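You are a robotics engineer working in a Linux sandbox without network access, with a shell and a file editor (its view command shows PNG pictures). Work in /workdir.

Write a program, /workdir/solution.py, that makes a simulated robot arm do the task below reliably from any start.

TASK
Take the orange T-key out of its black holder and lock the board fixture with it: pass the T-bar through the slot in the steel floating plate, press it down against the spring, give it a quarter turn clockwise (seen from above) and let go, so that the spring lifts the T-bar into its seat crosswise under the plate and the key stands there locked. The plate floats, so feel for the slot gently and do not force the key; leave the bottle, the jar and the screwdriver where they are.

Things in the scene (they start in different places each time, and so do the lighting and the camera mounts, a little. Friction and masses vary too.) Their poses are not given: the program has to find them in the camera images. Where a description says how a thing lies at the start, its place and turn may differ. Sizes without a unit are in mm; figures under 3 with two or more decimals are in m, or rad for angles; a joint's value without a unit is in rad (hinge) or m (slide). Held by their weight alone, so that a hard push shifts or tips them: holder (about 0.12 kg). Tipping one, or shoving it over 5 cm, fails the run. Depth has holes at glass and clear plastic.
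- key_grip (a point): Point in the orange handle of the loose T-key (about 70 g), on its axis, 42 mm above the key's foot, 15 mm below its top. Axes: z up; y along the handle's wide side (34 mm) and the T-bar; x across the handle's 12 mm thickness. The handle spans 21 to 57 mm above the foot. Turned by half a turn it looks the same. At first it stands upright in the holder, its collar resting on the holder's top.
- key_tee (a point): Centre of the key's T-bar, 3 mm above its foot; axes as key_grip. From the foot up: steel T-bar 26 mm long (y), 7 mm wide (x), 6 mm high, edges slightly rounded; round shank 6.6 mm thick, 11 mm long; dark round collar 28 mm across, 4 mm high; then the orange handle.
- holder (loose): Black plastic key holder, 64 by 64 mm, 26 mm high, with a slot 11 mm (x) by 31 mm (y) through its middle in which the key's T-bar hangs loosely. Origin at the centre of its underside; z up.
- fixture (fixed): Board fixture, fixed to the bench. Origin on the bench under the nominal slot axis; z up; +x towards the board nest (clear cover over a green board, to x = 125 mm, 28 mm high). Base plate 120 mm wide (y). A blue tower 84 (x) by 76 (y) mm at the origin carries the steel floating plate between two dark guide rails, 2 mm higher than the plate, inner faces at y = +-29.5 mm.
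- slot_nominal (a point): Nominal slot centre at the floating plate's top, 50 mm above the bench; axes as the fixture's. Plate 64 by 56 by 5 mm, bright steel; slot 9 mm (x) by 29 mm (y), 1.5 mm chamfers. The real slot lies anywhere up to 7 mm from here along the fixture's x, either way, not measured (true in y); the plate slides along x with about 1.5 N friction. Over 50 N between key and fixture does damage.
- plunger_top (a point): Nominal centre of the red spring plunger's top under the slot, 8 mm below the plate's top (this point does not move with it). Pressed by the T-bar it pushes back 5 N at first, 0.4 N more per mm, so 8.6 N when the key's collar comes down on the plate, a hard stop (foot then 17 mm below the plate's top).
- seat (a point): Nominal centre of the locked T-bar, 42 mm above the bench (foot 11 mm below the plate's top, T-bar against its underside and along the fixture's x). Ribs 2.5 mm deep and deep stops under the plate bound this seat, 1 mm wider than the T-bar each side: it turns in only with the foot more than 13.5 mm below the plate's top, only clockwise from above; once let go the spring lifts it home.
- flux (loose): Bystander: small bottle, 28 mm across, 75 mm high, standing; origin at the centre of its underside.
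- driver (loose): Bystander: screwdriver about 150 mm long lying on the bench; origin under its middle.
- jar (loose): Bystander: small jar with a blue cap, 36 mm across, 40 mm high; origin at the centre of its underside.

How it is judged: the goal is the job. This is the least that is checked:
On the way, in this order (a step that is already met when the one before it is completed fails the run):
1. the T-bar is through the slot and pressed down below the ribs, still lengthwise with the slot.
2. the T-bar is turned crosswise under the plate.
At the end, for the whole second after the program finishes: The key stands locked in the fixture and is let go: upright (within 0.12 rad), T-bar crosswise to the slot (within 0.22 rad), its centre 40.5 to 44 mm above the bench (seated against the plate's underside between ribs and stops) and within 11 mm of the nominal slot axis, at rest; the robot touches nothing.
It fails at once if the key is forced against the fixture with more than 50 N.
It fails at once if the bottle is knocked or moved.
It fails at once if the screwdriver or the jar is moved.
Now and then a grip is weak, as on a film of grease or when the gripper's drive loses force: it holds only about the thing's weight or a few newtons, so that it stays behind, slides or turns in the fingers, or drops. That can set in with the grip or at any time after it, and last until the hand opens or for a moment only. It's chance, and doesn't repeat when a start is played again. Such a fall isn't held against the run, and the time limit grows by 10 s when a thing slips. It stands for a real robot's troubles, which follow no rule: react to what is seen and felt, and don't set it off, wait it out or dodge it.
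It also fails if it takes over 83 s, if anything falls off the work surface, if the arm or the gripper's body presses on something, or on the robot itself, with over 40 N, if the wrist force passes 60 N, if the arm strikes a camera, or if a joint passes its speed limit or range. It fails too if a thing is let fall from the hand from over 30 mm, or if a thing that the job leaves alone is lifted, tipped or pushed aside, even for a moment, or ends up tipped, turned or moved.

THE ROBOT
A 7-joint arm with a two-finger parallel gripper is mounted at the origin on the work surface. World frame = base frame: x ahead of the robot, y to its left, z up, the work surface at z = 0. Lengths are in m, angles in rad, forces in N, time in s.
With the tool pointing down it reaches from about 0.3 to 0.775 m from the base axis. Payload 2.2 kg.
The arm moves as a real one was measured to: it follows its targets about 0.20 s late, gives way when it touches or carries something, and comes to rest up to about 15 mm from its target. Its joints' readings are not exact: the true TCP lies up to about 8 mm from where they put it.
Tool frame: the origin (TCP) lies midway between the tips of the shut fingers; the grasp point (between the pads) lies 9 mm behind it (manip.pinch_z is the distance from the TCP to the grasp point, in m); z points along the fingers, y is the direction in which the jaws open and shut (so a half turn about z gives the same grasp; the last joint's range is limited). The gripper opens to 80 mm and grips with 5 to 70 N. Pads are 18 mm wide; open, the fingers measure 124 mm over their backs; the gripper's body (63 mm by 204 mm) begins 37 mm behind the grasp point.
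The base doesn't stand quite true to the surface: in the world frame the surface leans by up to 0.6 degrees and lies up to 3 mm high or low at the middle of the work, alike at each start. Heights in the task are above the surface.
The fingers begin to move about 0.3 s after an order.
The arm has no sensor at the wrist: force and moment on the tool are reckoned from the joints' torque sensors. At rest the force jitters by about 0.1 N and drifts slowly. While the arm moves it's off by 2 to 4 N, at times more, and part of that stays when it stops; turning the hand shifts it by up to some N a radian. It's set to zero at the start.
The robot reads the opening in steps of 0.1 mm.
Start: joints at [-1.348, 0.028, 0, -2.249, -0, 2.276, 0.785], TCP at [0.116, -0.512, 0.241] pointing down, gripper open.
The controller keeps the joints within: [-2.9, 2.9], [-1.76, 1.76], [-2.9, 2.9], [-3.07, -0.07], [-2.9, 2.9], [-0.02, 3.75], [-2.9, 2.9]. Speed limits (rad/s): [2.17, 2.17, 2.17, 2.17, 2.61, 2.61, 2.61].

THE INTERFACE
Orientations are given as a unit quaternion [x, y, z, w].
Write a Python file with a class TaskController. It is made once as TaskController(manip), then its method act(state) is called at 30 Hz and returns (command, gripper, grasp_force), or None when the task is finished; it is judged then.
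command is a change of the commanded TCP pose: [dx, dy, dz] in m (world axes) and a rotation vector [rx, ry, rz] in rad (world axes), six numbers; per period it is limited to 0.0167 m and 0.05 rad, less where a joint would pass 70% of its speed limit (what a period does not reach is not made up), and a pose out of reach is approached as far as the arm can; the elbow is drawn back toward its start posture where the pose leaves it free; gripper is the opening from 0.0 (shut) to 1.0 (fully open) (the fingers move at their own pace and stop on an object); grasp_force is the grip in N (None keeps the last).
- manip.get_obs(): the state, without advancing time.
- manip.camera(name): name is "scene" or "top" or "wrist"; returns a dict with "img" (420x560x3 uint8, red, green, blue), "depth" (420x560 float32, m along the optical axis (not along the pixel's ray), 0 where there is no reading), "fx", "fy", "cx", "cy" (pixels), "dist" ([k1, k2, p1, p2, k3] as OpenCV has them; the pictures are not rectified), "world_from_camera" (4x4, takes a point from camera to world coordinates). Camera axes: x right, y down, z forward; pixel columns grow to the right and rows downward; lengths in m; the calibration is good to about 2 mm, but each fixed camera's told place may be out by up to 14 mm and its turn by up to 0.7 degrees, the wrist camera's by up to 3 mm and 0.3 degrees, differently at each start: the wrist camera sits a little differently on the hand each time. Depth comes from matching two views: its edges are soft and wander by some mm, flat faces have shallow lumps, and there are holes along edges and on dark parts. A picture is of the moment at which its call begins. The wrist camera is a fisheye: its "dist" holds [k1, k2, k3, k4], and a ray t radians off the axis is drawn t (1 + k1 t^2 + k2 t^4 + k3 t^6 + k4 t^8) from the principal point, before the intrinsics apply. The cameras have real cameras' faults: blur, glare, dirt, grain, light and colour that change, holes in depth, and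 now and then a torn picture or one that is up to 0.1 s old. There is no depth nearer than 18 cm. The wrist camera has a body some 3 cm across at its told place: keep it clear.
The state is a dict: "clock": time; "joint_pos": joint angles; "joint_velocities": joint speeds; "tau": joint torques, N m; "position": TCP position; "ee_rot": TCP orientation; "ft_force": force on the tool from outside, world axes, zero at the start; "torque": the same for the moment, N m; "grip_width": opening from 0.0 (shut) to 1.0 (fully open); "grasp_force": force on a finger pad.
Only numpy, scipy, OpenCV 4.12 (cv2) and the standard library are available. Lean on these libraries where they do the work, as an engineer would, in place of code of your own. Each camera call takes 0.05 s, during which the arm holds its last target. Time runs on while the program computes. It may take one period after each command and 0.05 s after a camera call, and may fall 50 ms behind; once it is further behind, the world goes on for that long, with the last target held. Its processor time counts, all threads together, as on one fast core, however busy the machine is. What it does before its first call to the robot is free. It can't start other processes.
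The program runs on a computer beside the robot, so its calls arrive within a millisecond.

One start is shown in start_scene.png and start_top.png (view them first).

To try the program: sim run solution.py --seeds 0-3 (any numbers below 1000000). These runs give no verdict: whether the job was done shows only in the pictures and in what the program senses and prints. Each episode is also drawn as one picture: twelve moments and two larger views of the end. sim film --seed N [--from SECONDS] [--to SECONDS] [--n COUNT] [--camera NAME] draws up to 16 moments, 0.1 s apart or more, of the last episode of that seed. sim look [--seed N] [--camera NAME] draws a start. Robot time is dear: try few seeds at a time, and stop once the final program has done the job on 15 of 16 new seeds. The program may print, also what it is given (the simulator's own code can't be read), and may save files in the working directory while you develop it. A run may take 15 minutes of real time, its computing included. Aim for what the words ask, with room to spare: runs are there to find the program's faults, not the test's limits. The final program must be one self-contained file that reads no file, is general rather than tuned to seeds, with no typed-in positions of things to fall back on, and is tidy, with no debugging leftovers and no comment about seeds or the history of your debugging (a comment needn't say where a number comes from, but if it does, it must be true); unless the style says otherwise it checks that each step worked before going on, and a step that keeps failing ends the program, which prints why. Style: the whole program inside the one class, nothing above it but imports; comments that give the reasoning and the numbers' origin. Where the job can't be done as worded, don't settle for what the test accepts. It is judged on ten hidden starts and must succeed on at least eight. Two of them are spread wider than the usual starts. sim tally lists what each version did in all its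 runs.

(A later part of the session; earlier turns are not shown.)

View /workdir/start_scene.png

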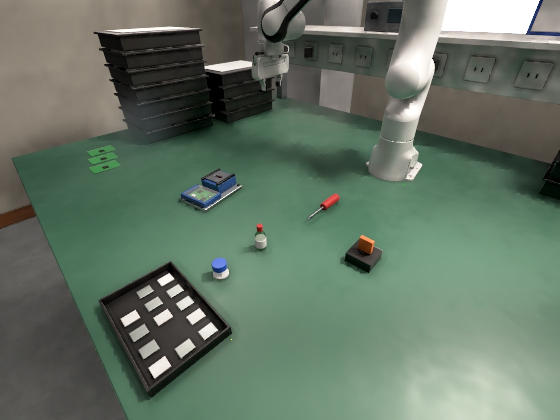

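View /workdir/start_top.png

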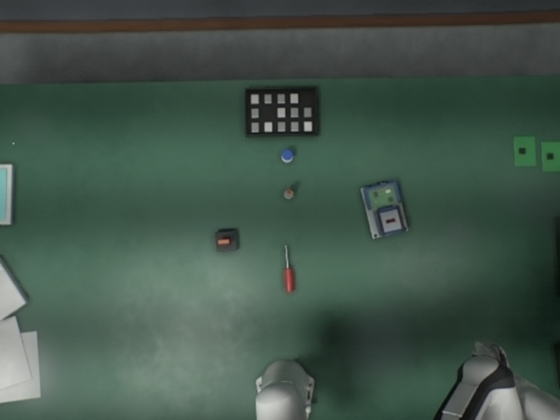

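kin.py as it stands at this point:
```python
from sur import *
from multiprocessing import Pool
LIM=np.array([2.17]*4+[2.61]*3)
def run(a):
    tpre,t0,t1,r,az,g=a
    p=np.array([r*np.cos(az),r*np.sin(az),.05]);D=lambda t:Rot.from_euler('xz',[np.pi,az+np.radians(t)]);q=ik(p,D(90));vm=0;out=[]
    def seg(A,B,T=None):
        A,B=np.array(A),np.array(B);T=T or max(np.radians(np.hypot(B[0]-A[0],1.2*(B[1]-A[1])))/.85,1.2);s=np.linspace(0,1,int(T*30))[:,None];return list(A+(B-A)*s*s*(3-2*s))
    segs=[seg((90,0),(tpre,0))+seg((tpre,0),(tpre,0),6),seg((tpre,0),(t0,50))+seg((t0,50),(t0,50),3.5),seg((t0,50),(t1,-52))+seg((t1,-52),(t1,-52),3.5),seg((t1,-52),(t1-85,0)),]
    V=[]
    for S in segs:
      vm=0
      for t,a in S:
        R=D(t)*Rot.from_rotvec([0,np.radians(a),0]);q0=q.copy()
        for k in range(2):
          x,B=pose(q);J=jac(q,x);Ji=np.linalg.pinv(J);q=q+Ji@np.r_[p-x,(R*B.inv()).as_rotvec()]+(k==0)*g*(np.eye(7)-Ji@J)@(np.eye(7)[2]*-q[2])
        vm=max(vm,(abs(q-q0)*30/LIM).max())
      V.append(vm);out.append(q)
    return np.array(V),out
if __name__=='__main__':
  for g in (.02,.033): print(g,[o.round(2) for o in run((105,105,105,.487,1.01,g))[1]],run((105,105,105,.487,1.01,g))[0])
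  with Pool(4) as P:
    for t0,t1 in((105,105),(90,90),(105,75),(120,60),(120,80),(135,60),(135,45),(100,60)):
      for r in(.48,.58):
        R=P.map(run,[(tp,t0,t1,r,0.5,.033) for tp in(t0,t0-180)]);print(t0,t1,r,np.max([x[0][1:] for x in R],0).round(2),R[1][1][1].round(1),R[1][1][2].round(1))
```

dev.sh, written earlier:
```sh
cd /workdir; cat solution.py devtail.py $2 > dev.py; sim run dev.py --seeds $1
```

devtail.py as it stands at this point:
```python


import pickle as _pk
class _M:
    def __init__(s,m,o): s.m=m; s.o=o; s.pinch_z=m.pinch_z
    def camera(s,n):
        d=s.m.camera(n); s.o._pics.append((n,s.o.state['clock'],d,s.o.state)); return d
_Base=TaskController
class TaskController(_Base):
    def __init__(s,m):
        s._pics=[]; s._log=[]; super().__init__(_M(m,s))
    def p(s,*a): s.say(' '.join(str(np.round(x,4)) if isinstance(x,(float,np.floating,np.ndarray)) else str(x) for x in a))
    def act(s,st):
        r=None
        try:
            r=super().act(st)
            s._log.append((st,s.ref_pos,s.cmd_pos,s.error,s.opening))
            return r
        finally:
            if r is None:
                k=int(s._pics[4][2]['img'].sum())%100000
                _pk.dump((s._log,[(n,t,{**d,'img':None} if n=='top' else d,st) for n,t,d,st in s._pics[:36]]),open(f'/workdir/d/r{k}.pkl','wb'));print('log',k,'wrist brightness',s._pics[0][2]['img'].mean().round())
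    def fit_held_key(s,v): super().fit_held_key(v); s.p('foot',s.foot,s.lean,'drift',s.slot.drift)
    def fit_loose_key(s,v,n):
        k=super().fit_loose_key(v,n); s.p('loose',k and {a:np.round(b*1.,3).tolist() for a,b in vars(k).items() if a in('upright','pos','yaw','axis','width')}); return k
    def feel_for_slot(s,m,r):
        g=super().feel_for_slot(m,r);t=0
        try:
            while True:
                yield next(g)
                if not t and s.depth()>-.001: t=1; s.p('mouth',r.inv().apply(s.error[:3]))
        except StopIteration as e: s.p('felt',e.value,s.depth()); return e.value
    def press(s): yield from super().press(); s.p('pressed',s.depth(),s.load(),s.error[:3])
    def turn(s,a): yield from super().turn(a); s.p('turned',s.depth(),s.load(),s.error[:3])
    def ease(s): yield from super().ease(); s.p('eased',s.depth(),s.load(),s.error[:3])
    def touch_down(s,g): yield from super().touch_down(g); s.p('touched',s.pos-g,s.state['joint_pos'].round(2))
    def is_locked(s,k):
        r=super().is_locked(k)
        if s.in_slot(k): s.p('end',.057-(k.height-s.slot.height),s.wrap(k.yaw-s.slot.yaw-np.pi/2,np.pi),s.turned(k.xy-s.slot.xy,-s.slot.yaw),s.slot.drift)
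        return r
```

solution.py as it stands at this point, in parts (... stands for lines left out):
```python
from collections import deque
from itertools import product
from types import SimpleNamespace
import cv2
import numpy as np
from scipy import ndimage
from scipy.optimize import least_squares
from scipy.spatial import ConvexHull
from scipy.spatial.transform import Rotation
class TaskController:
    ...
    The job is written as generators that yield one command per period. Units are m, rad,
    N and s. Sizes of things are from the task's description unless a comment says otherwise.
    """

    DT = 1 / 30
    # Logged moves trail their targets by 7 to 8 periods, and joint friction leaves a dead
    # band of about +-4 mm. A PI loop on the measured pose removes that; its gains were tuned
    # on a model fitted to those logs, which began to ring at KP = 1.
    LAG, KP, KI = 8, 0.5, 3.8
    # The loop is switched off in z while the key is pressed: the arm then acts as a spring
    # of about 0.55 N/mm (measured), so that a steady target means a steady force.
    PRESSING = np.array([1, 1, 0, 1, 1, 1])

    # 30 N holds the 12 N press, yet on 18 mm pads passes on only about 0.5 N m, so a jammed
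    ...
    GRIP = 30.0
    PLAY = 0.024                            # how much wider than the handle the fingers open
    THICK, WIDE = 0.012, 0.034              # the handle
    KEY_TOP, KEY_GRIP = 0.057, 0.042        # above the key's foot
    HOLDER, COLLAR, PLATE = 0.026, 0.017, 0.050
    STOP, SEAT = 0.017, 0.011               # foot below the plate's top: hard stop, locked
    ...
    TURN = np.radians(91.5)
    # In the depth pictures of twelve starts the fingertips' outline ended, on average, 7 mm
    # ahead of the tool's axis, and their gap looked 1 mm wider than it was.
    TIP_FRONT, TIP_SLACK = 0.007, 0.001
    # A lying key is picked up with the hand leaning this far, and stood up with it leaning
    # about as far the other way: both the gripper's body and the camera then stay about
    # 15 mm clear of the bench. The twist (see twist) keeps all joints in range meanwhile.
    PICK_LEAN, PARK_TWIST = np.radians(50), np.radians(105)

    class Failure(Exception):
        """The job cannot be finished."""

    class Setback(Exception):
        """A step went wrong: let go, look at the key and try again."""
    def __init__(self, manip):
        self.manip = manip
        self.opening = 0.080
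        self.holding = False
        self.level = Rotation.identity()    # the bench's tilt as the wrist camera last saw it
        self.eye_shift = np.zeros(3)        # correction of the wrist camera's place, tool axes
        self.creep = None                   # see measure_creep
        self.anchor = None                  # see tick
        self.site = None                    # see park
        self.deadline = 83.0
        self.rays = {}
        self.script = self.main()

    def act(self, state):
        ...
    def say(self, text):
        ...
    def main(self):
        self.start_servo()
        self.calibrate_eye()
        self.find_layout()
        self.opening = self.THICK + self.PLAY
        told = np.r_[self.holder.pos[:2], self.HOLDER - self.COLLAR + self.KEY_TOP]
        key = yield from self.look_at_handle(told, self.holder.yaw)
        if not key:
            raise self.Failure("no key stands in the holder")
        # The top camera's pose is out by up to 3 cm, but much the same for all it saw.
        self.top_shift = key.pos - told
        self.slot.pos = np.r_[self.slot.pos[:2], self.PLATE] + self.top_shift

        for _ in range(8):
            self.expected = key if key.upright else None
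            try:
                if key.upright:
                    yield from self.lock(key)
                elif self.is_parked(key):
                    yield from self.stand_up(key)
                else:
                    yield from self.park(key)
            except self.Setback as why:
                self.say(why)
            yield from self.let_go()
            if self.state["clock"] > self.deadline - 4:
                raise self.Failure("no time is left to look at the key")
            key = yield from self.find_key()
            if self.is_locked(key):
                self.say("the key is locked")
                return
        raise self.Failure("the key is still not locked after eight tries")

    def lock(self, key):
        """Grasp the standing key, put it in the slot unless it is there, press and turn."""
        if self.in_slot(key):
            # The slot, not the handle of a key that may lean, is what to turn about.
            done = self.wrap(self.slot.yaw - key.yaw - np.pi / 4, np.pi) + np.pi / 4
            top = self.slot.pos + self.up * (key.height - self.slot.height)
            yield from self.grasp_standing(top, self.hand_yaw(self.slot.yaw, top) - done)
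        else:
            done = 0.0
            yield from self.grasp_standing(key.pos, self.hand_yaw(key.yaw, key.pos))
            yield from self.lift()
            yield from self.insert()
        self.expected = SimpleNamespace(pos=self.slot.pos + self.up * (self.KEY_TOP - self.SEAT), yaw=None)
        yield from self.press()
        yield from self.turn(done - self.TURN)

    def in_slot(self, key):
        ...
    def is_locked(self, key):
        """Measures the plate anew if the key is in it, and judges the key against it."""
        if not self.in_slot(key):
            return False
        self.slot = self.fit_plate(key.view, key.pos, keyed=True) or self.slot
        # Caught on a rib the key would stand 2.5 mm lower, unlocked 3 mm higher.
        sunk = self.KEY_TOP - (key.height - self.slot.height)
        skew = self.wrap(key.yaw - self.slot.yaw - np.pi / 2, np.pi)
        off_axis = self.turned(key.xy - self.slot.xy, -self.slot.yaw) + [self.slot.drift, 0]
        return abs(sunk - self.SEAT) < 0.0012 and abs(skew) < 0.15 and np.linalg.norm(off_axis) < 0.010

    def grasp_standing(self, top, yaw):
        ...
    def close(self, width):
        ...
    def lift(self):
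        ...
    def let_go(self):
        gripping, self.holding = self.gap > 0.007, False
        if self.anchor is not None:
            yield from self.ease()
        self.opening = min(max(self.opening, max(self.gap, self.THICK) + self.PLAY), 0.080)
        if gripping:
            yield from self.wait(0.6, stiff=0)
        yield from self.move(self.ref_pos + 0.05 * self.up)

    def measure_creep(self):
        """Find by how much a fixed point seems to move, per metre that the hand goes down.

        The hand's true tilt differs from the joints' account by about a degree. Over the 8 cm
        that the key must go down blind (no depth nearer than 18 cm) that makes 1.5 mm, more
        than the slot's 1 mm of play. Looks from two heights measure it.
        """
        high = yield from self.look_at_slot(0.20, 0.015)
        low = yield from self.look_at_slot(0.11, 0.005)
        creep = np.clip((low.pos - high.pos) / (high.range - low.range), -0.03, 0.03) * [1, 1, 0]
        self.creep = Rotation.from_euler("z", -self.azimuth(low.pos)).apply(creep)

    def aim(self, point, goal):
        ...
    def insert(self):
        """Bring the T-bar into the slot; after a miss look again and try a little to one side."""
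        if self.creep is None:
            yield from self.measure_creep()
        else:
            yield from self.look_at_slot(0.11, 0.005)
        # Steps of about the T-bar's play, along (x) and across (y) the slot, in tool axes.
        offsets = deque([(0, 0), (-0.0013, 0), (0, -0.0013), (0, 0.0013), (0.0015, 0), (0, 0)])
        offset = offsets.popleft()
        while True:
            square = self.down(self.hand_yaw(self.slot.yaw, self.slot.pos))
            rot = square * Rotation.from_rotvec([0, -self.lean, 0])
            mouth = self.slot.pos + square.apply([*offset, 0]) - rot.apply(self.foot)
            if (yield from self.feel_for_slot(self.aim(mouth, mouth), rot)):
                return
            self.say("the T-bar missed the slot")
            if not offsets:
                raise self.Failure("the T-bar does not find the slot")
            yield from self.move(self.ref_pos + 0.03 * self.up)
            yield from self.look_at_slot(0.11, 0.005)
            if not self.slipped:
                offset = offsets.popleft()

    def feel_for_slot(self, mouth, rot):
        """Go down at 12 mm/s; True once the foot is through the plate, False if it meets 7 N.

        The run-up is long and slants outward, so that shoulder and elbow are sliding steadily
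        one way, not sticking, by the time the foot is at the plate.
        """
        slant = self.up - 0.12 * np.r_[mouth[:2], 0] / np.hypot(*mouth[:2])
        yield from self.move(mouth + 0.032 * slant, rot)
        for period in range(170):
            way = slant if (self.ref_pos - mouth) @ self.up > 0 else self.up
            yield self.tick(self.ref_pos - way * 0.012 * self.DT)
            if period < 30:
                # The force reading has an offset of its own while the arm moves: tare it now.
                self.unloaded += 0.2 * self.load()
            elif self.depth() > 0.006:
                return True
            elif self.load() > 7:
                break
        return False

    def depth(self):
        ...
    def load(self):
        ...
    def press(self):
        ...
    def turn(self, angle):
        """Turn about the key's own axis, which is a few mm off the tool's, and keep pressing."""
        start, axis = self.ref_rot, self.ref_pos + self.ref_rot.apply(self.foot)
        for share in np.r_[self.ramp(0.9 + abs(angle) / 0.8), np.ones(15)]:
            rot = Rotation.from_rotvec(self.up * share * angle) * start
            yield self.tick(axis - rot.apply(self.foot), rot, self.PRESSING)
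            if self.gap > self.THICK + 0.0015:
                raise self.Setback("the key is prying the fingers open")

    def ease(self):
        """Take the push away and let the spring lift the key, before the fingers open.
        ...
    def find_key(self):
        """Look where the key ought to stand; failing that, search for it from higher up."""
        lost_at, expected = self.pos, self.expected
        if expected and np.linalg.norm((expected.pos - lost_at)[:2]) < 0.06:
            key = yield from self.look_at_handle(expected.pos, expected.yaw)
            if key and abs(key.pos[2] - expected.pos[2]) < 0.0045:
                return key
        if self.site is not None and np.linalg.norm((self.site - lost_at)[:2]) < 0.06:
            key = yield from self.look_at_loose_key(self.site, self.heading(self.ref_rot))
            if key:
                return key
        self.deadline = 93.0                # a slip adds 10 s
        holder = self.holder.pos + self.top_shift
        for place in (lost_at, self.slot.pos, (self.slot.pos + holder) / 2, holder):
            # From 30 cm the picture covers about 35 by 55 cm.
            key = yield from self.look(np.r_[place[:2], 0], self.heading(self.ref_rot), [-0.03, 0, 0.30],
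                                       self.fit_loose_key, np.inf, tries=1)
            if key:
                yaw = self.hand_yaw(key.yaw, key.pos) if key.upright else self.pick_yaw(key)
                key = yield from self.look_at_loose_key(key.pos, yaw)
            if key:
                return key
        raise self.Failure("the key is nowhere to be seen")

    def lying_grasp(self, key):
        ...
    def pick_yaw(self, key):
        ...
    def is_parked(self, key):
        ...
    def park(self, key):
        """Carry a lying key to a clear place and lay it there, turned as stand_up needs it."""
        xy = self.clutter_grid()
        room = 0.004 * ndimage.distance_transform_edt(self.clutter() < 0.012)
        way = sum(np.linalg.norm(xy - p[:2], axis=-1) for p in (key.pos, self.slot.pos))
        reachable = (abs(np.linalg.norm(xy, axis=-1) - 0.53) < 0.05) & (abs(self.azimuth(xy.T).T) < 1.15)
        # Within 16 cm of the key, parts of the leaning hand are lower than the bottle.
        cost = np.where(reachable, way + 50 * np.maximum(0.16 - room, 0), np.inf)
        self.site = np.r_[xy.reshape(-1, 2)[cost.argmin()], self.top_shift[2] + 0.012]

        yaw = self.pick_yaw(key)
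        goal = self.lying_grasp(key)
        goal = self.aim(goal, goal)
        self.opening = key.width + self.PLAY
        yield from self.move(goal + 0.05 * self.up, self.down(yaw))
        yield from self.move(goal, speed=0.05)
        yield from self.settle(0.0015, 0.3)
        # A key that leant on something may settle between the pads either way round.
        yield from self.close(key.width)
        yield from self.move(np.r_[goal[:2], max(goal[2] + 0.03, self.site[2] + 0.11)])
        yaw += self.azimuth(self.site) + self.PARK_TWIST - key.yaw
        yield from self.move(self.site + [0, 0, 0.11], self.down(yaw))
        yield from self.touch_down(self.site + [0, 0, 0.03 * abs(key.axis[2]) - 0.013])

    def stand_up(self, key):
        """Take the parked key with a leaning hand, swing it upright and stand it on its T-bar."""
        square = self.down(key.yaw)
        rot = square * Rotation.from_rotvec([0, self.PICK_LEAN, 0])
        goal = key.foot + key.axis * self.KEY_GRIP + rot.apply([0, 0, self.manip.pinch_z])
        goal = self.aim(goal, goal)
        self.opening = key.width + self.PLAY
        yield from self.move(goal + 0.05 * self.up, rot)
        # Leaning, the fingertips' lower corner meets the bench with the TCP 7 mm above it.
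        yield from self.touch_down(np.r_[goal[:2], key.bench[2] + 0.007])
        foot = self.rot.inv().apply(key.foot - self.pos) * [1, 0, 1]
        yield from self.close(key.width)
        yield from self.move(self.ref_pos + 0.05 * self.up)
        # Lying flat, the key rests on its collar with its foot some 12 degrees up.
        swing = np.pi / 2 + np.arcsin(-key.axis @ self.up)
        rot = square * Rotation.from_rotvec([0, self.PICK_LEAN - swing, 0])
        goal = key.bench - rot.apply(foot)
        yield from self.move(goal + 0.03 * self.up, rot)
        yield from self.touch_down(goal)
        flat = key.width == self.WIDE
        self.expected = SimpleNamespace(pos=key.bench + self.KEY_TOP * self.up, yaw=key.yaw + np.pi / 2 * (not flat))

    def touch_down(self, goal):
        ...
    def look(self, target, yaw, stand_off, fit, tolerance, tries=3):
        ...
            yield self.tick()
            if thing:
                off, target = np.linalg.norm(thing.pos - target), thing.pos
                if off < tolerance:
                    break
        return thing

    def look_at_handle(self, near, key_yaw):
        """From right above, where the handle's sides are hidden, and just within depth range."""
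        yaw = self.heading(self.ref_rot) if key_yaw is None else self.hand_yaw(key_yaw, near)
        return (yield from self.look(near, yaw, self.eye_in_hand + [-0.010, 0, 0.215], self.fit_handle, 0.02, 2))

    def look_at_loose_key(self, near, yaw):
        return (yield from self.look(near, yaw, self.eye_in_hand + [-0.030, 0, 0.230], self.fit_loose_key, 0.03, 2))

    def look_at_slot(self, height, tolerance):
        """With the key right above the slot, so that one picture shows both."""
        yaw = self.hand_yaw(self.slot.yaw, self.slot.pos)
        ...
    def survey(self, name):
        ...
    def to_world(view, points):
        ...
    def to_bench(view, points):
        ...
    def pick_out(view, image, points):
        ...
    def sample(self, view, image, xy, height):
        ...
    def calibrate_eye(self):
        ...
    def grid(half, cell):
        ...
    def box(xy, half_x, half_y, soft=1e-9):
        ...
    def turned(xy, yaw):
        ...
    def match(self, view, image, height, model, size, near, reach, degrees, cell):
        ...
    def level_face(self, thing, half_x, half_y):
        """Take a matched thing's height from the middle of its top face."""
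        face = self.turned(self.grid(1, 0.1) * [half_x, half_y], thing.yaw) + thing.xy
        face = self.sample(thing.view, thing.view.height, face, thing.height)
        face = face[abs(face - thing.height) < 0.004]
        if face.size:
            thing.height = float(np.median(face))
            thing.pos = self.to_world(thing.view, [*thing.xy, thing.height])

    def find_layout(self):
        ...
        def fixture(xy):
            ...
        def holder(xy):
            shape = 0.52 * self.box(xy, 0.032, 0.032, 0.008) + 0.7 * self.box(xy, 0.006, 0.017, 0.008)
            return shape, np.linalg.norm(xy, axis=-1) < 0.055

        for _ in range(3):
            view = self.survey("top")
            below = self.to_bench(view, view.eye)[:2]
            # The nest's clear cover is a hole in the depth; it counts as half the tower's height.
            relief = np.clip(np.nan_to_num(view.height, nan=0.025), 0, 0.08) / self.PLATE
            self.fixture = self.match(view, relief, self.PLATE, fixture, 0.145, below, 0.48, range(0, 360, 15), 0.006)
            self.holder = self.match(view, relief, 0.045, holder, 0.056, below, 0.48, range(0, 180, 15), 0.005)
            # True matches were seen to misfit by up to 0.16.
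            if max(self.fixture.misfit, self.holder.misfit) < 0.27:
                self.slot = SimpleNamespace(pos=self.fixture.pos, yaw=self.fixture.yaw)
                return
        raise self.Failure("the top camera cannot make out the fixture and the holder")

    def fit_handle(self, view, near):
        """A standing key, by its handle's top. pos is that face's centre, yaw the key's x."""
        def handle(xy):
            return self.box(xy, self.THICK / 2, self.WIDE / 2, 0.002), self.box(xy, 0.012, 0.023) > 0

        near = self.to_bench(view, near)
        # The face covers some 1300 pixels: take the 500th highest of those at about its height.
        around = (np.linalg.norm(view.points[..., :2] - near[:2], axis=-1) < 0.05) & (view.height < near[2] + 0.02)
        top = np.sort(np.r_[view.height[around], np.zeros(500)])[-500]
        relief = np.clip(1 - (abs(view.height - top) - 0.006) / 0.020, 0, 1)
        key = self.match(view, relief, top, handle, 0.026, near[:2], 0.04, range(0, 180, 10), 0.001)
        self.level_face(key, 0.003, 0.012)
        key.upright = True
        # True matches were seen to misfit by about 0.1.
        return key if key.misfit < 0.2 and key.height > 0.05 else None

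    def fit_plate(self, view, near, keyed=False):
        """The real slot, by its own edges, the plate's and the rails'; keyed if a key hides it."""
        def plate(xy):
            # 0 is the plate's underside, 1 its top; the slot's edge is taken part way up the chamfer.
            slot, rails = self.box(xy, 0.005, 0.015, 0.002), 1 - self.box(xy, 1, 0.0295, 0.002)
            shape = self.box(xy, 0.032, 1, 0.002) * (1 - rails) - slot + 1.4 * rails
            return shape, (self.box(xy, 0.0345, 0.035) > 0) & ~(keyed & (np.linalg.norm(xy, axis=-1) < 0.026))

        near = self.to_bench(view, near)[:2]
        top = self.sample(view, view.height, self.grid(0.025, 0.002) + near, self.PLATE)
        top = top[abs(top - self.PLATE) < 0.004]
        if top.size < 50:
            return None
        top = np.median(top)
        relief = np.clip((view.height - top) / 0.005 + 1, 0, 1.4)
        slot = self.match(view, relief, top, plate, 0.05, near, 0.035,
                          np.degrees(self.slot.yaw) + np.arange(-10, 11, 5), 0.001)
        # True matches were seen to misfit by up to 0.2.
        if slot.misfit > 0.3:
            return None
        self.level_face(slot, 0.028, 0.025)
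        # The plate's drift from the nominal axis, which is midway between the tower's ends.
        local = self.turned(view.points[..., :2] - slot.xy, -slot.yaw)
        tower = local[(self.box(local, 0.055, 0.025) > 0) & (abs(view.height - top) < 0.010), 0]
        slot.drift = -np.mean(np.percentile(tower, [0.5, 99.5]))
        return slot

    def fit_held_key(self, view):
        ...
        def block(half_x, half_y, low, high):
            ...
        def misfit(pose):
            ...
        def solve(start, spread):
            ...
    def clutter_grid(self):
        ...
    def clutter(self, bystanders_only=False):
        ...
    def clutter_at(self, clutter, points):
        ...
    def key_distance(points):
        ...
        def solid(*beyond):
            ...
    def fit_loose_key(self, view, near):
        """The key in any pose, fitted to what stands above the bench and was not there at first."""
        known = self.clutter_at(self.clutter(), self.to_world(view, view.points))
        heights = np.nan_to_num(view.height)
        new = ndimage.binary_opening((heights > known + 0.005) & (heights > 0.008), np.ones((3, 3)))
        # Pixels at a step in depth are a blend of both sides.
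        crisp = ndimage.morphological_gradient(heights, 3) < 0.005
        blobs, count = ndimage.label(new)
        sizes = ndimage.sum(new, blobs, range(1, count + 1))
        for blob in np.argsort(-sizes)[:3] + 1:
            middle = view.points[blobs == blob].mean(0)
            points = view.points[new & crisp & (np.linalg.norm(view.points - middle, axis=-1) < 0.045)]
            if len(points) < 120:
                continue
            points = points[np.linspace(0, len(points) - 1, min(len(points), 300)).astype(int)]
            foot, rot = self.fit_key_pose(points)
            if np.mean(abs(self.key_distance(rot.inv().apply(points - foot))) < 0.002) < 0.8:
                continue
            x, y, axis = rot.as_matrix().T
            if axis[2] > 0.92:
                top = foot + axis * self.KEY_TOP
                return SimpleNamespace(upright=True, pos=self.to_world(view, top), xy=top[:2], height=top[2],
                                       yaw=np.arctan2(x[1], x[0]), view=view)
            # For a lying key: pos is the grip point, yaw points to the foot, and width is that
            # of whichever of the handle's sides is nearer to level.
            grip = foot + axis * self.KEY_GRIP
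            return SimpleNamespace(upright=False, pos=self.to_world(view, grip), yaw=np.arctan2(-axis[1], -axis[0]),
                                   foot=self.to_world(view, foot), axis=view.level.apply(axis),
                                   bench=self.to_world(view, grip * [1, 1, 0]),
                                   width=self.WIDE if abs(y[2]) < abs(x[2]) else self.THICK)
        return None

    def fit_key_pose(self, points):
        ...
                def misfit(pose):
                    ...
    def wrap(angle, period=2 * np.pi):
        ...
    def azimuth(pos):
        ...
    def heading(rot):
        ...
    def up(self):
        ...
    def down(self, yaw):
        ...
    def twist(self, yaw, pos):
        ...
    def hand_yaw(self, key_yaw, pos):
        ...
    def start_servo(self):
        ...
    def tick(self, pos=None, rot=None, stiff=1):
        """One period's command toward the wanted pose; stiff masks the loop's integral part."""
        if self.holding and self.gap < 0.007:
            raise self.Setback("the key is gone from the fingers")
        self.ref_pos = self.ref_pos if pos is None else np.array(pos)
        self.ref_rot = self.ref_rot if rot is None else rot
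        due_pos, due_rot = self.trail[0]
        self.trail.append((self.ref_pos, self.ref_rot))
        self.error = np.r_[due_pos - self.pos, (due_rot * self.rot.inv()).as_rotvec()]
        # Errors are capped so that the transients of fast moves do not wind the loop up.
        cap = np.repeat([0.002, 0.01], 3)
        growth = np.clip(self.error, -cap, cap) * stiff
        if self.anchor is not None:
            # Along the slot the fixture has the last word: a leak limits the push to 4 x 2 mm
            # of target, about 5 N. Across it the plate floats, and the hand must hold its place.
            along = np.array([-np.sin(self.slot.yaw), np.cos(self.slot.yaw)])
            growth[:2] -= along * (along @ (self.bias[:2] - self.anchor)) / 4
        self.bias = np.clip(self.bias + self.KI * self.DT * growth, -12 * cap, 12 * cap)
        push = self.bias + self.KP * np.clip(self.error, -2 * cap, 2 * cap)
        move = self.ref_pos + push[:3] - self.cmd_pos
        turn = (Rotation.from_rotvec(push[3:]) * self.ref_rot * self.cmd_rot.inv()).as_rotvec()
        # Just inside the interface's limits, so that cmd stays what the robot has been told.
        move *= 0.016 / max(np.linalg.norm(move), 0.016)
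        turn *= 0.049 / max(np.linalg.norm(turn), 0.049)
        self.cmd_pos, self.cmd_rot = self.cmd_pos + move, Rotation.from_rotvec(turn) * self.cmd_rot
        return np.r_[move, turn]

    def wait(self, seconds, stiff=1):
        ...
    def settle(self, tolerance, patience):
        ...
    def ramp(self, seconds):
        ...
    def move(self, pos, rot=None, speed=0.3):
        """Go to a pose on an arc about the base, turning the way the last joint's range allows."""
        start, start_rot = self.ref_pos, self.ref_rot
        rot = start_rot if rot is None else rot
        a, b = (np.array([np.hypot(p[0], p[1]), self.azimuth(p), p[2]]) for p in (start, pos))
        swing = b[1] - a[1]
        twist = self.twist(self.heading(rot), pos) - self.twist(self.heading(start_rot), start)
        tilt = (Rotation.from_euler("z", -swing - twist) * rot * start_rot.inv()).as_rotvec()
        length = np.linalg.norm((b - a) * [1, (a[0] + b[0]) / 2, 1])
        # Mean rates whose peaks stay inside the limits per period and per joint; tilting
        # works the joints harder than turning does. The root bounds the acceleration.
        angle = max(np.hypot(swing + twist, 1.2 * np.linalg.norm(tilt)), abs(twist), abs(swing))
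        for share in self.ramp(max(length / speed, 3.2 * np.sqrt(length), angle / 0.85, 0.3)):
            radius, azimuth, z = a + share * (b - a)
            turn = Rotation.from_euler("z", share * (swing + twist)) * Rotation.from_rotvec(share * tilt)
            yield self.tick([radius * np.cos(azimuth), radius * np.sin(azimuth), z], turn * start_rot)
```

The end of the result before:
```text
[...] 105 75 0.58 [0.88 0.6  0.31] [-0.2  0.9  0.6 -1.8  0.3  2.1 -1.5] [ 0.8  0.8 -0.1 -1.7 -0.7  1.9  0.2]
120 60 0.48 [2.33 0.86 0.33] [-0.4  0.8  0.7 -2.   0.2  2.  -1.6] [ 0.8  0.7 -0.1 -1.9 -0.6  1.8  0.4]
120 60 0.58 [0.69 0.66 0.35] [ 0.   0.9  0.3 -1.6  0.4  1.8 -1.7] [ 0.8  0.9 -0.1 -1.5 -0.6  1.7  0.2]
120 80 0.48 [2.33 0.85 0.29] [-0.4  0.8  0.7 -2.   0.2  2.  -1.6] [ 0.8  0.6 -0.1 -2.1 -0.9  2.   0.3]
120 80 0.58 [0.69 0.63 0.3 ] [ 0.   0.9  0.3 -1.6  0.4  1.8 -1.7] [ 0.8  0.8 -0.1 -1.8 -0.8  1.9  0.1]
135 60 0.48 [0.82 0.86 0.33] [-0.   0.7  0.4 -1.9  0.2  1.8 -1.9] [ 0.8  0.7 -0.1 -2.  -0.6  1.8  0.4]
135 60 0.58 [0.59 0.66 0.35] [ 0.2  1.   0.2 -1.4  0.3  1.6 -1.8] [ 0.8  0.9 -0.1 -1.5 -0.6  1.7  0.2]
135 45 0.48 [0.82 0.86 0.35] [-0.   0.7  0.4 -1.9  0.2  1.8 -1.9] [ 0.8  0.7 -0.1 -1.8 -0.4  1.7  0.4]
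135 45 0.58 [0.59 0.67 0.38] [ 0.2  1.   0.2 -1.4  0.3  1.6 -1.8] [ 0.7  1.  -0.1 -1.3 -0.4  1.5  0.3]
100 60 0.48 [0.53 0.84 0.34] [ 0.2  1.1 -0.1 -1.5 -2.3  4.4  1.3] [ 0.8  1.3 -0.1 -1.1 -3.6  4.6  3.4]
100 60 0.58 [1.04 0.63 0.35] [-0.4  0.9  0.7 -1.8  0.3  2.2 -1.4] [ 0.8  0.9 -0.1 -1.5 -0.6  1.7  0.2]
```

```bash
cd /workdir; export OMP_NUM_THREADS=1; sed -i 's/1.2\*(B/1.3*(B/' kin.py; python3 - <<'E'
from kin import *
with Pool(4) as P:
  for t0,t1 in((90,90),(105,105),(120,120),(100,80),(115,95),(130,110)):
    for r in(.54,.58,.63):
      R=P.map(run,[(t0,t0,t1,r,0.5,g) for g in(.008,.033)]);print(t0,t1,r,np.max([x[0][1:] for x in R],0).round(2),R[0][1][1].round(1),R[0][1][2].round(1))
E
```

```text
90 90 0.54 [0.46 0.55 0.28] [-0.6  0.9  0.9 -2.1  0.2  2.4 -1.3] [ 0.8  0.6 -0.1 -2.  -1.   2.1  0.2]
90 90 0.58 [0.41 0.49 0.27] [-0.5  0.9  0.8 -1.9  0.3  2.3 -1.3] [ 0.8  0.7 -0.1 -1.9 -0.9  2.1  0.1]
90 90 0.63 [0.36 0.43 0.27] [-0.3  1.   0.7 -1.7  0.3  2.3 -1.3] [ 0.9  0.8 -0.2 -1.7 -0.9  2.   0. ]
105 105 0.54 [0.38 0.57 0.33] [-0.4  0.9  0.7 -1.9  0.2  2.1 -1.5] [ 0.9  0.6 -0.2 -2.1 -1.2  2.2  0.2]
105 105 0.58 [0.34 0.51 0.32] [-0.3  0.9  0.7 -1.8  0.3  2.1 -1.5] [ 0.9  0.6 -0.2 -2.  -1.1  2.3  0.1]
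105 105 0.63 [0.3  0.43 0.3 ] [-0.2  1.   0.6 -1.5  0.3  2.  -1.4] [ 1.   0.8 -0.3 -1.8 -1.   2.3  0. ]
120 120 0.54 [0.39 0.7  0.42] [-0.2  0.9  0.6 -1.8  0.2  1.9 -1.6] [ 1.   0.5 -0.3 -2.2 -1.5  2.4  0.3]
120 120 0.58 [0.39 0.61 0.4 ] [-0.2  1.   0.6 -1.6  0.2  1.8 -1.6] [ 1.   0.6 -0.4 -2.1 -1.4  2.5  0.2]
120 120 0.63 [0.4  0.52 0.36] [-0.   1.1  0.5 -1.3  0.2  1.7 -1.6] [ 1.1  0.7 -0.5 -2.  -1.2  2.5  0. ]
100 80 0.54 [0.4  0.6  0.28] [-0.5  0.9  0.8 -2.   0.2  2.2 -1.4] [ 0.9  0.7 -0.1 -1.9 -0.8  2.   0.2]
100 80 0.58 [0.36 0.53 0.29] [-0.4  0.9  0.7 -1.8  0.3  2.2 -1.4] [ 0.9  0.8 -0.2 -1.8 -0.8  2.   0.1]
100 80 0.63 [0.31 0.47 0.3 ] [-0.2  1.   0.6 -1.6  0.3  2.1 -1.4] [ 0.9  0.9 -0.2 -1.5 -0.7  1.9  0. ]
115 95 0.54 [0.37 0.63 0.3 ] [-0.3  0.9  0.6 -1.8  0.2  2.  -1.6] [ 0.9  0.6 -0.2 -2.1 -1.   2.2  0.2]
115 95 0.58 [0.36 0.56 0.29] [-0.2  0.9  0.6 -1.6  0.2  1.9 -1.5] [ 1.   0.7 -0.2 -1.9 -0.9  2.2  0.1]
115 95 0.63 [0.36 0.48 0.27] [-0.1  1.1  0.5 -1.4  0.2  1.8 -1.5] [ 1.   0.8 -0.3 -1.7 -0.8  2.2 -0. ]
130 110 0.54 [0.43 0.71 0.36] [-0.1  0.9  0.5 -1.6  0.1  1.8 -1.7] [ 1.   0.6 -0.3 -2.2 -1.2  2.4  0.2]
130 110 0.58 [0.44 0.63 0.34] [-0.1  1.   0.5 -1.4  0.1  1.7 -1.7] [ 1.1  0.6 -0.4 -2.1 -1.1  2.4  0.1]
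130 110 0.63 [0.46 0.54 0.31] [ 0.1  1.2  0.4 -1.1  0.2  1.5 -1.6] [ 1.1  0.8 -0.5 -1.9 -1.   2.4 -0. ]
```

```bash
cd /workdir; python3 - <<'E'
s=open('solution.py').read()
def rep(a,b):
    global s
    assert s.count(a)==1,(s.count(a),a)
    s=s.replace(a,b)
rep("np.radians(50), np.radians(105)","np.radians(50), np.radians(95)")
rep("on a model fitted to those logs, which began to ring at KP = 1.","on a model fitted to those logs, where higher ones did worse.")
rep('''        self.holding = False
        self.level''','''        self.holding = self.watchful = False
        self.level''')
rep('''        told = np.r_[self.holder.pos[:2], self.HOLDER - self.COLLAR + self.KEY_TOP]
        key = yield from self.look_at_handle(told, self.holder.yaw)
''','''        height = self.HOLDER - self.COLLAR + self.KEY_TOP
        told = SimpleNamespace(pos=np.r_[self.holder.pos[:2], height], height=height, yaw=self.holder.yaw)
        key = yield from self.look_at_handle(told)
''')
rep("self.top_shift = key.pos - told\n        self.slot.pos = np.r_[self.slot.pos[:2], self.PLATE] + self.top_shift",
    "self.top_shift = key.pos - told.pos\n        self.slot = SimpleNamespace(pos=np.r_[self.fixture.pos[:2], self.PLATE] + self.top_shift,\n                                    height=self.PLATE, yaw=self.fixture.yaw, drift=0.0)")
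rep("                self.slot = SimpleNamespace(pos=self.fixture.pos, yaw=self.fixture.yaw)\n","")
rep('''            self.expected = key if key.upright else None
            try:''','''            # Where the key should stand when it is next looked for; each step updates this.
            self.expected = key if key.upright else None
            self.watchful = True
            try:''')
rep('''                self.say(why)
            yield''','''                self.say(why)
            self.holding = self.watchful = False
            yield''')
rep('''        gripping, self.holding = self.gap > 0.007, False
        if self.anchor''','''        if self.anchor''')
rep('''        if gripping:
            yield from self.wait(0.6, stiff=0)''','''        if self.gap > 0.007:
            yield from self.wait(0.6, stiff=0)      # the fingers start 0.3 s late''')
rep("        self.expected = SimpleNamespace(pos=self.slot.pos + self.up * (self.KEY_TOP - self.SEAT), yaw=None)\n",
    "        proud = self.KEY_TOP - self.SEAT\n        self.expected = SimpleNamespace(pos=self.slot.pos + self.up * proud, height=self.PLATE + proud, yaw=None)\n")
rep("self.turned(key.xy - self.slot.xy, -self.slot.yaw) + [","self.turned((key.pos - self.slot.pos)[:2], -self.slot.yaw) + [")
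rep('''        The hand's true tilt differs from the joints' account by about a degree. Over the 8 cm
        that the key must go down blind (no depth nearer than 18 cm) that makes 1.5 mm, more
        than the slot's 1 mm of play. Looks from two heights measure it.''','''        The camera's true tilt differs from the joints' account of it by about a degree. Over
        the 8 cm that the key must go down blind (no depth nearer than 18 cm) that makes 1.5 mm,
        more than the slot's 1 mm of play. Looks from two heights measure it.''')
a=s.index("        # Steps of about the T-bar's play");b=s.index("    def feel_for_slot")
s=s[:a]+'''        # Steps of about the T-bar's play, along (x) and across (y) the slot, in tool axes.
        offsets = deque([(0, 0), (-0.0013, 0), (0, -0.0013), (0, 0.0013), (0.0015, 0)])
        for _ in range(7):
            square = self.down(self.hand_yaw(self.slot.yaw, self.slot.pos))
            rot = square * Rotation.from_rotvec([0, -self.lean, 0])
            mouth = self.slot.pos + square.apply([*offsets[0], 0]) - rot.apply(self.foot)
            if (yield from self.feel_for_slot(self.aim(mouth, mouth), rot)):
                return
            self.say("the T-bar missed the slot")
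            touched = self.depth()
            yield from self.move(self.ref_pos + 0.03 * self.up)
            yield from self.look_at_slot(0.11, 0.005)
            if self.slipped:
                continue
            if 0.002 < abs(touched) < 0.006:
                # The plate was not felt where expected, so the outline's distance was off:
                # move the foot along the camera's ray through the T-bar's end.
                ray = self.foot + [0.013, 0, 0] - self.eye_in_hand
                self.foot = self.foot - ray * touched / ray[2]
            offsets.rotate(-1)
        raise self.Failure("the T-bar does not find the slot")

'''+s[b:]
rep('''        start, axis = self.ref_rot, self.ref_pos + self.ref_rot.apply(self.foot)
''','''        start, axis, depth = self.ref_rot, self.ref_pos + self.ref_rot.apply(self.foot), self.depth()
''')
rep('''prying the fingers open")
''','''prying the fingers open")
            if abs(self.depth() - depth) > 0.0025:
                raise self.Setback("the key is sliding in the fingers")
''')
rep('''            key = yield from self.look_at_handle(expected.pos, expected.yaw)
            if key and abs(key.pos[2] - expected.pos[2]) < 0.0045:
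''','''            key = yield from self.look_at_handle(expected)
            if key:
''')
rep("self.look_at_loose_key(self.site, self.heading(self.ref_rot))","self.look_at_loose_key(self.site, self.azimuth(self.site) + self.PARK_TWIST)")
rep('''        reachable = (abs(np.linalg.norm(xy, axis=-1) - 0.53) < 0.05)''','''        # Nearer than 0.56 m the wrist is almost straight, and the swing would race its joints.
        reachable = (abs(np.linalg.norm(xy, axis=-1) - 0.60) < 0.04)''')
rep("        # A key that leant on something may settle between the pads either way round.\n","")
rep('''        flat = key.width == self.WIDE
        self.expected = SimpleNamespace(pos=key.bench + self.KEY_TOP * self.up, yaw=key.yaw + np.pi / 2 * (not flat))''',
'''        self.expected = SimpleNamespace(pos=key.bench + self.KEY_TOP * self.up, height=self.KEY_TOP,
                                        yaw=key.yaw if key.width == self.WIDE else key.yaw + np.pi / 2)''')
a=s.index("    def look_at_handle");b=s.index("    def look_at_loose_key")
s=s[:a]+'''    def look_at_handle(self, expected):
        """From right above, where the handle's sides are hidden, and just within depth range."""
        yaw = self.heading(self.ref_rot) if expected.yaw is None else self.hand_yaw(expected.yaw, expected.pos)
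        return (yield from self.look(expected.pos, yaw, self.eye_in_hand + [-0.010, 0, 0.215],
                                     lambda view, near: self.fit_handle(view, near, expected.height), 0.02, 2))

'''+s[b:]
a=s.index("        near = self.to_bench(view, near)\n        # The face covers");b=s.index("    def fit_plate")
s=s[:a]+'''        relief = np.clip(1 - (abs(view.height - height) - 0.006) / 0.020, 0, 1)
        key = self.match(view, relief, height, handle, 0.026, self.to_bench(view, near)[:2], 0.045,
                         range(0, 180, 10), 0.001)
        key.upright = True
        # True matches were seen to misfit by about 0.1.
        return key if key.misfit < 0.2 and self.level_face(key, 0.003, 0.012) else None

'''+s[b:]
rep("def fit_handle(self, view, near):","def fit_handle(self, view, near, height):")
rep('''        """Take a matched thing's height from the middle of its top face."""''','''        """Take a matched thing's height from its top face; False if that is not where expected."""''')
rep('''        face = face[abs(face - thing.height) < 0.004]
        if face.size:
            thing.height = float(np.median(face))
            thing.pos = self.to_world(thing.view, [*thing.xy, thing.height])
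''','''        level = abs(face - thing.height) < 0.0045
        if level.mean() < 0.3:
            return False
        thing.height = float(np.median(face[level]))
        thing.pos = self.to_world(thing.view, [*thing.xy, thing.height])
        return True
''')
rep('''by up to 0.2.
        if slot.misfit > 0.3:
            return None
        self.level_face(slot, 0.028, 0.025)
''','''by 0.1, and by 0.2 with the key in.
        if slot.misfit > 0.3 or not self.level_face(slot, 0.028, 0.025):
            return None
''')
rep('''                return SimpleNamespace(upright=True, pos=self.to_world(view, top), xy=top[:2], height=top[2],''','''                return SimpleNamespace(upright=True, pos=self.to_world(view, top), height=top[2],''')
rep('''            raise self.Setback("the key is gone from the fingers")
''','''            raise self.Setback("the key is gone from the fingers")
        # Outside the press, only a collision or a caught key gives this much force.
        if self.watchful and self.anchor is None and abs(self.state["ft_force"][2]) > 18:
            self.ref_pos = self.pos
            raise self.Setback("the hand is blocked")
''')
rep("1.2 * np.linalg.norm(tilt)","1.3 * np.linalg.norm(tilt)")
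open('solution.py','w').write(s)
E
sed -i 's/s.turned(k.xy-s.slot.xy,/s.turned((k.pos-s.slot.pos)[:2],/' devtail.py
for p in "11 0.9" "14 4.2" "15 14.3"; do set -- $p; sed -i "s/DELAY=.*/DELAY=$2/" drop.py; bash dev.sh $1 drop.py; done
```

```text
seed 11: ran (82.22 s, 1.38 s of it while the program computed)
  peaks (forces smoothed over 0.04 s; joint_speed as a share of its limit): {'wrist_N': 15.3, 'joint_speed': 0.47}
  printed:
    12.0 s: the key is gone from the fingers
    18.0 s: loose {'upright': 0.0, 'pos': [0.363, 0.364, 0.018], 'yaw': -1.264, 'axis': [-0.258, 0.848, -0.463], 'width': 0.034}
    20.7 s: loose {'upright': 0.0, 'pos': [0.359, 0.367, 0.019], 'yaw': -1.255, 'axis': [-0.266, 0.847, -0.461], 'width': 0.034}
    32.4 s: touched [ 0.0015  0.0005 -0.0051] [ 0.42  0.68 -0.09 -1.95  0.11  2.65  2.19]
    38.4 s: loose {'upright': 0.0, 'pos': [0.585, 0.202, 0.016], 'yaw': 1.981, 'axis': [0.395, -0.897, -0.2], 'width': 0.034}
    42.8 s: touched [ 0.0008 -0.0001 -0.0046] [-0.24  0.94  0.43 -1.68  0.59  2.18 -1.56]
    49.3 s: touched [ 0.002   0.0001 -0.0035] [ 0.97  0.85 -0.48 -1.8  -0.73  2.25 -0.02]
    64.6 s: foot [-0.003   0.0002  0.0324] -0.0 drift -0.0032
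    66.6 s: foot [-0.0033  0.0001  0.0331] -0.0 drift -0.0032
    70.2 s: mouth [-0.0001 -0.      0.0002]
    70.8 s: felt True 0.0063
    72.4 s: pressed 0.0163 12.7951 [-0.0006  0.0001 -0.0169]
    75.8 s: turned 0.0165 12.8246 [-0.      0.0011 -0.0167]
    77.3 s: eased 0.0102 -2.3655 [0.0001 0.001  0.0024]
    80.8 s: end 0.0111 -0.0068 [-0.0006  0.0016] -0.0036
    80.8 s: the key is locked
    log 73371 wrist brightness 124.0
seed 11 drawn, picture: /workdir/pics/film_38_11.png
1 run
seed 14: ran (74.74 s, 1.61 s of it while the program computed)
  peaks (forces smoothed over 0.04 s; joint_speed as a share of its limit): {'wrist_N': 15.4, 'joint_speed': 0.47}
  printed:
    15.4 s: the key is gone from the fingers
    17.6 s: loose {'upright': 0.0, 'pos': [0.63, 0.129, 0.036], 'yaw': 2.163, 'axis': [0.558, -0.83, 0.017], 'width': 0.034}
    20.8 s: loose {'upright': 0.0, 'pos': [0.624, 0.126, 0.024], 'yaw': 1.843, 'axis': [0.269, -0.963, 0.018], 'width': 0.012}
    29.7 s: touched [ 0.0017 -0.0021  0.0147] [ 0.67  0.71  0.06 -1.87 -0.11  2.59 -0.8 ]
    32.9 s: loose {'upright': 0.0, 'pos': [0.476, 0.423, 0.024], 'yaw': 2.442, 'axis': [0.765, -0.644, 0.007], 'width': 0.012}
    37.3 s: touched [ 0.0004  0.0004 -0.0044] [ 0.24  0.98  0.35 -1.54  0.57  2.06 -1.56]
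    43.5 s: touched [ 0.0014  0.001  -0.0027] [ 1.26  0.8  -0.45 -1.82 -0.63  2.44 -0.21]
    56.6 s: foot [ 0.001  -0.0001  0.0335] -0.0 drift 0.003
    58.7 s: foot [ 0.0009 -0.      0.0335] -0.0 drift 0.0033
    62.2 s: mouth [0.0001 0.     0.0002]
    62.8 s: felt True 0.0063
    64.7 s: pressed 0.018 12.4027 [-0.0003 -0.0003 -0.0206]
    68.1 s: turned 0.0183 14.5465 [-0.0016  0.0005 -0.0203]
    69.9 s: eased 0.0117 -1.6159 [0.001  0.0008 0.0025]
    73.3 s: end 0.0109 -0.0367 [-0.0021  0.0008] 0.003
    73.3 s: the key is locked
    log 86975 wrist brightness 60.0
seed 14 drawn, picture: /workdir/pics/film_39_14.png
1 run
seed 15: ran (42.73 s, 0.26 s of it while the program computed)
  peaks (forces smoothed over 0.04 s; joint_speed as a share of its limit): {'wrist_N': 13.99, 'joint_speed': 0.27}
  printed:
    14.8 s: foot [-0.0004  0.0001  0.0317] -0.0 drift 0.0061
    16.9 s: foot [-0.0003  0.0001  0.0314] -0.0 drift 0.0062
    20.4 s: mouth [-0.0001 -0.      0.0002]
    21.0 s: felt True 0.0063
    22.6 s: pressed 0.0157 12.1228 [-0.0024  0.0004 -0.0169]
    23.3 s: the key is prying the fingers open
    24.1 s: eased 0.0213 -3.8619 [ 0.      0.0017 -0.0009]
    27.6 s: end 0.0108 1.3539 [-0.001   0.0007] 0.0055
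    33.1 s: pressed 0.0173 12.6985 [-0.0017  0.0003 -0.0176]
    36.3 s: turned 0.0173 12.3375 [ 0.0007  0.0006 -0.0176]
    37.9 s: eased 0.0111 -1.3733 [0.     0.0005 0.0022]
    41.3 s: end 0.0109 -0.0232 [-0.0015  0.0006] 0.0043
    41.3 s: the key is locked
    log 98401 wrist brightness 134.0
seed 15 drawn, picture: /workdir/pics/film_40_15.png
1 run
```

```bash
cd /workdir; python3 - <<'E'
s=open('solution.py').read()
def rep(a,b):
    global s
    assert s.count(a)==1,(s.count(a),a)
    s=s.replace(a,b)
rep("self.top_shift[2] + 0.012]","self.top_shift[2]]")
rep("max(goal[2] + 0.03, self.site[2] + 0.11)])","max(goal[2] + 0.03, self.site[2] + 0.12)])")
rep("self.site + [0, 0, 0.11], self.down(yaw))","self.site + [0, 0, 0.12], self.down(yaw))")
rep("        yield from self.touch_down(self.site + [0, 0, 0.03 * abs(key.axis[2]) - 0.013])\n",
'''        # The grip point rests 6 mm above the bench lying flat and 17 mm on edge, more if aslant.
        rest = (self.THICK + self.WIDE - key.width) / 2 + 0.025 * abs(key.axis[2])
        yield from self.touch_down(self.site + [0, 0, rest + 0.005 - self.manip.pinch_z])
''')
open('solution.py','w').write(s)
E
sim run solution.py --seeds 100-107
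```

```text
seed 100: ran (33.49 s, 0.23 s of it while the program computed)
  peaks (forces smoothed over 0.04 s; joint_speed as a share of its limit): {'wrist_N': 14.14, 'joint_speed': 0.29}
  printed:
    32.2 s: the key is locked
seed 101: ran (31.52 s, 0.15 s of it while the program computed)
  peaks (forces smoothed over 0.04 s; joint_speed as a share of its limit): {'wrist_N': 15.95, 'joint_speed': 0.34}
  printed:
    30.2 s: the key is locked
seed 102: ran (32.38 s, 0.15 s of it while the program computed)
  peaks (forces smoothed over 0.04 s; joint_speed as a share of its limit): {'wrist_N': 16.95, 'joint_speed': 0.29}
  printed:
    31.1 s: the key is locked
seed 103: ran (34.98 s, 0.14 s of it while the program computed)
  peaks (forces smoothed over 0.04 s; joint_speed as a share of its limit): {'wrist_N': 17.22, 'joint_speed': 0.36}
  printed:
    33.7 s: the key is locked
seed 104: ran (32.52 s, 0.12 s of it while the program computed)
  peaks (forces smoothed over 0.04 s; joint_speed as a share of its limit): {'wrist_N': 15.07, 'joint_speed': 0.29}
  printed:
    31.2 s: the key is locked
seed 105: ran (31.77 s, 0.14 s of it while the program computed)
  peaks (forces smoothed over 0.04 s; joint_speed as a share of its limit): {'wrist_N': 17.35, 'joint_speed': 0.29}
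  printed:
    30.5 s: the key is locked
seed 106: ran (31.04 s, 0.14 s of it while the program computed)
  peaks (forces smoothed over 0.04 s; joint_speed as a share of its limit): {'wrist_N': 16.85, 'joint_speed': 0.29}
  printed:
    29.7 s: the key is locked
seed 107: ran (31.32 s, 0.15 s of it while the program computed)
  peaks (forces smoothed over 0.04 s; joint_speed as a share of its limit): {'wrist_N': 14.72, 'joint_speed': 0.29}
  printed:
    30.0 s: the key is locked
seed 100 drawn, picture: /workdir/pics/film_48_100.png
seed 101 drawn, picture: /workdir/pics/film_48_101.png
seed 102 drawn, picture: /workdir/pics/film_48_102.png
seed 103 drawn, picture: /workdir/pics/film_48_103.png
seed 104 drawn, picture: /workdir/pics/film_48_104.png
seed 105 drawn, picture: /workdir/pics/film_48_105.png
seed 106 drawn, picture: /workdir/pics/film_48_106.png
seed 107 drawn, picture: /workdir/pics/film_48_107.png
8 run
```

View /workdir/pics/film_48_103.png

```bash
cd /workdir; sim run solution.py --seeds 108-115 | grep -v drawn
```

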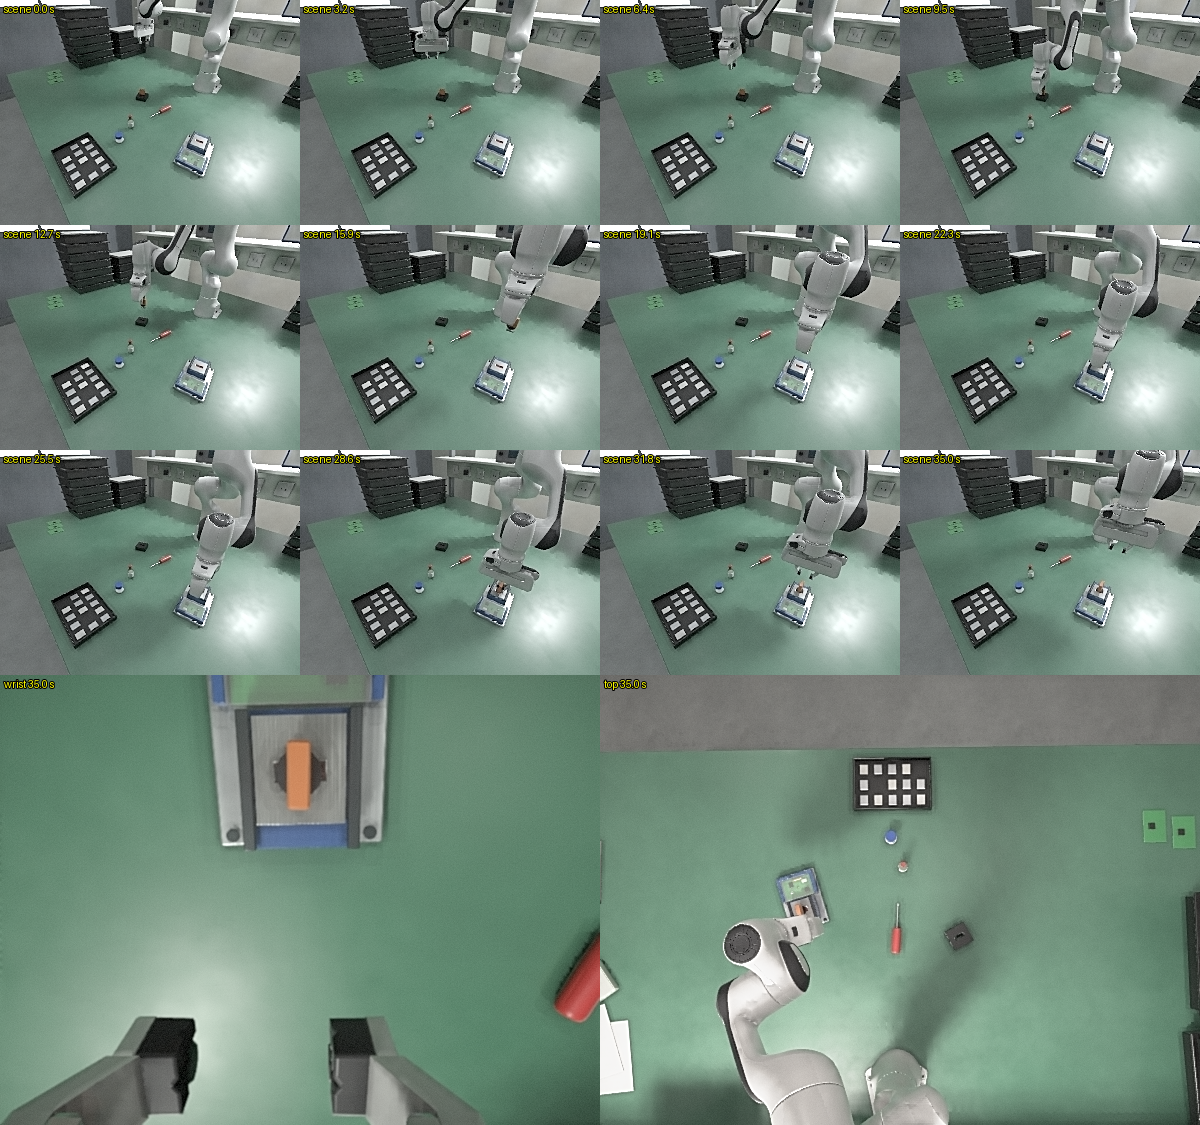

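```text
seed 108: ran (31.78 s, 0.15 s of it while the program computed)
  peaks (forces smoothed over 0.04 s; joint_speed as a share of its limit): {'wrist_N': 15.76, 'joint_speed': 0.29}
  printed:
    30.5 s: the key is locked
seed 109: ran (30.46 s, 0.16 s of it while the program computed)
  peaks (forces smoothed over 0.04 s; joint_speed as a share of its limit): {'wrist_N': 17.74, 'joint_speed': 0.34}
  printed:
    29.2 s: the key is locked
seed 110: ran (36.05 s, 0.15 s of it while the program computed)
  peaks (forces smoothed over 0.04 s; joint_speed as a share of its limit): {'wrist_N': 16.32, 'joint_speed': 0.36}
  printed:
    10.5 s: the grip is weak, gripping again
    34.8 s: the key is locked
seed 111: ran (31.84 s, 0.14 s of it while the program computed)
  peaks (forces smoothed over 0.04 s; joint_speed as a share of its limit): {'wrist_N': 17.64, 'joint_speed': 0.29}
  printed:
    30.5 s: the key is locked
seed 112: ran (31.44 s, 0.14 s of it while the program computed)
  peaks (forces smoothed over 0.04 s; joint_speed as a share of its limit): {'wrist_N': 16.56, 'joint_speed': 0.29}
  printed:
    30.1 s: the key is locked
seed 113: ran (31.07 s, 0.14 s of it while the program computed)
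  peaks (forces smoothed over 0.04 s; joint_speed as a share of its limit): {'wrist_N': 14.93, 'joint_speed': 0.33}
  printed:
    29.8 s: the key is locked
seed 114: ran (30.98 s, 0.15 s of it while the program computed)
  peaks (forces smoothed over 0.04 s; joint_speed as a share of its limit): {'wrist_N': 15.91, 'joint_speed': 0.33}
  printed:
    13.3 s: the key has slipped in the fingers
    29.7 s: the key is locked
seed 115: ran (30.47 s, 0.14 s of it while the program computed)
  peaks (forces smoothed over 0.04 s; joint_speed as a share of its limit): {'wrist_N': 16.45, 'joint_speed': 0.32}
  printed:
    12.9 s: the key has slipped in the fingers
    29.2 s: the key is locked
8 run
```

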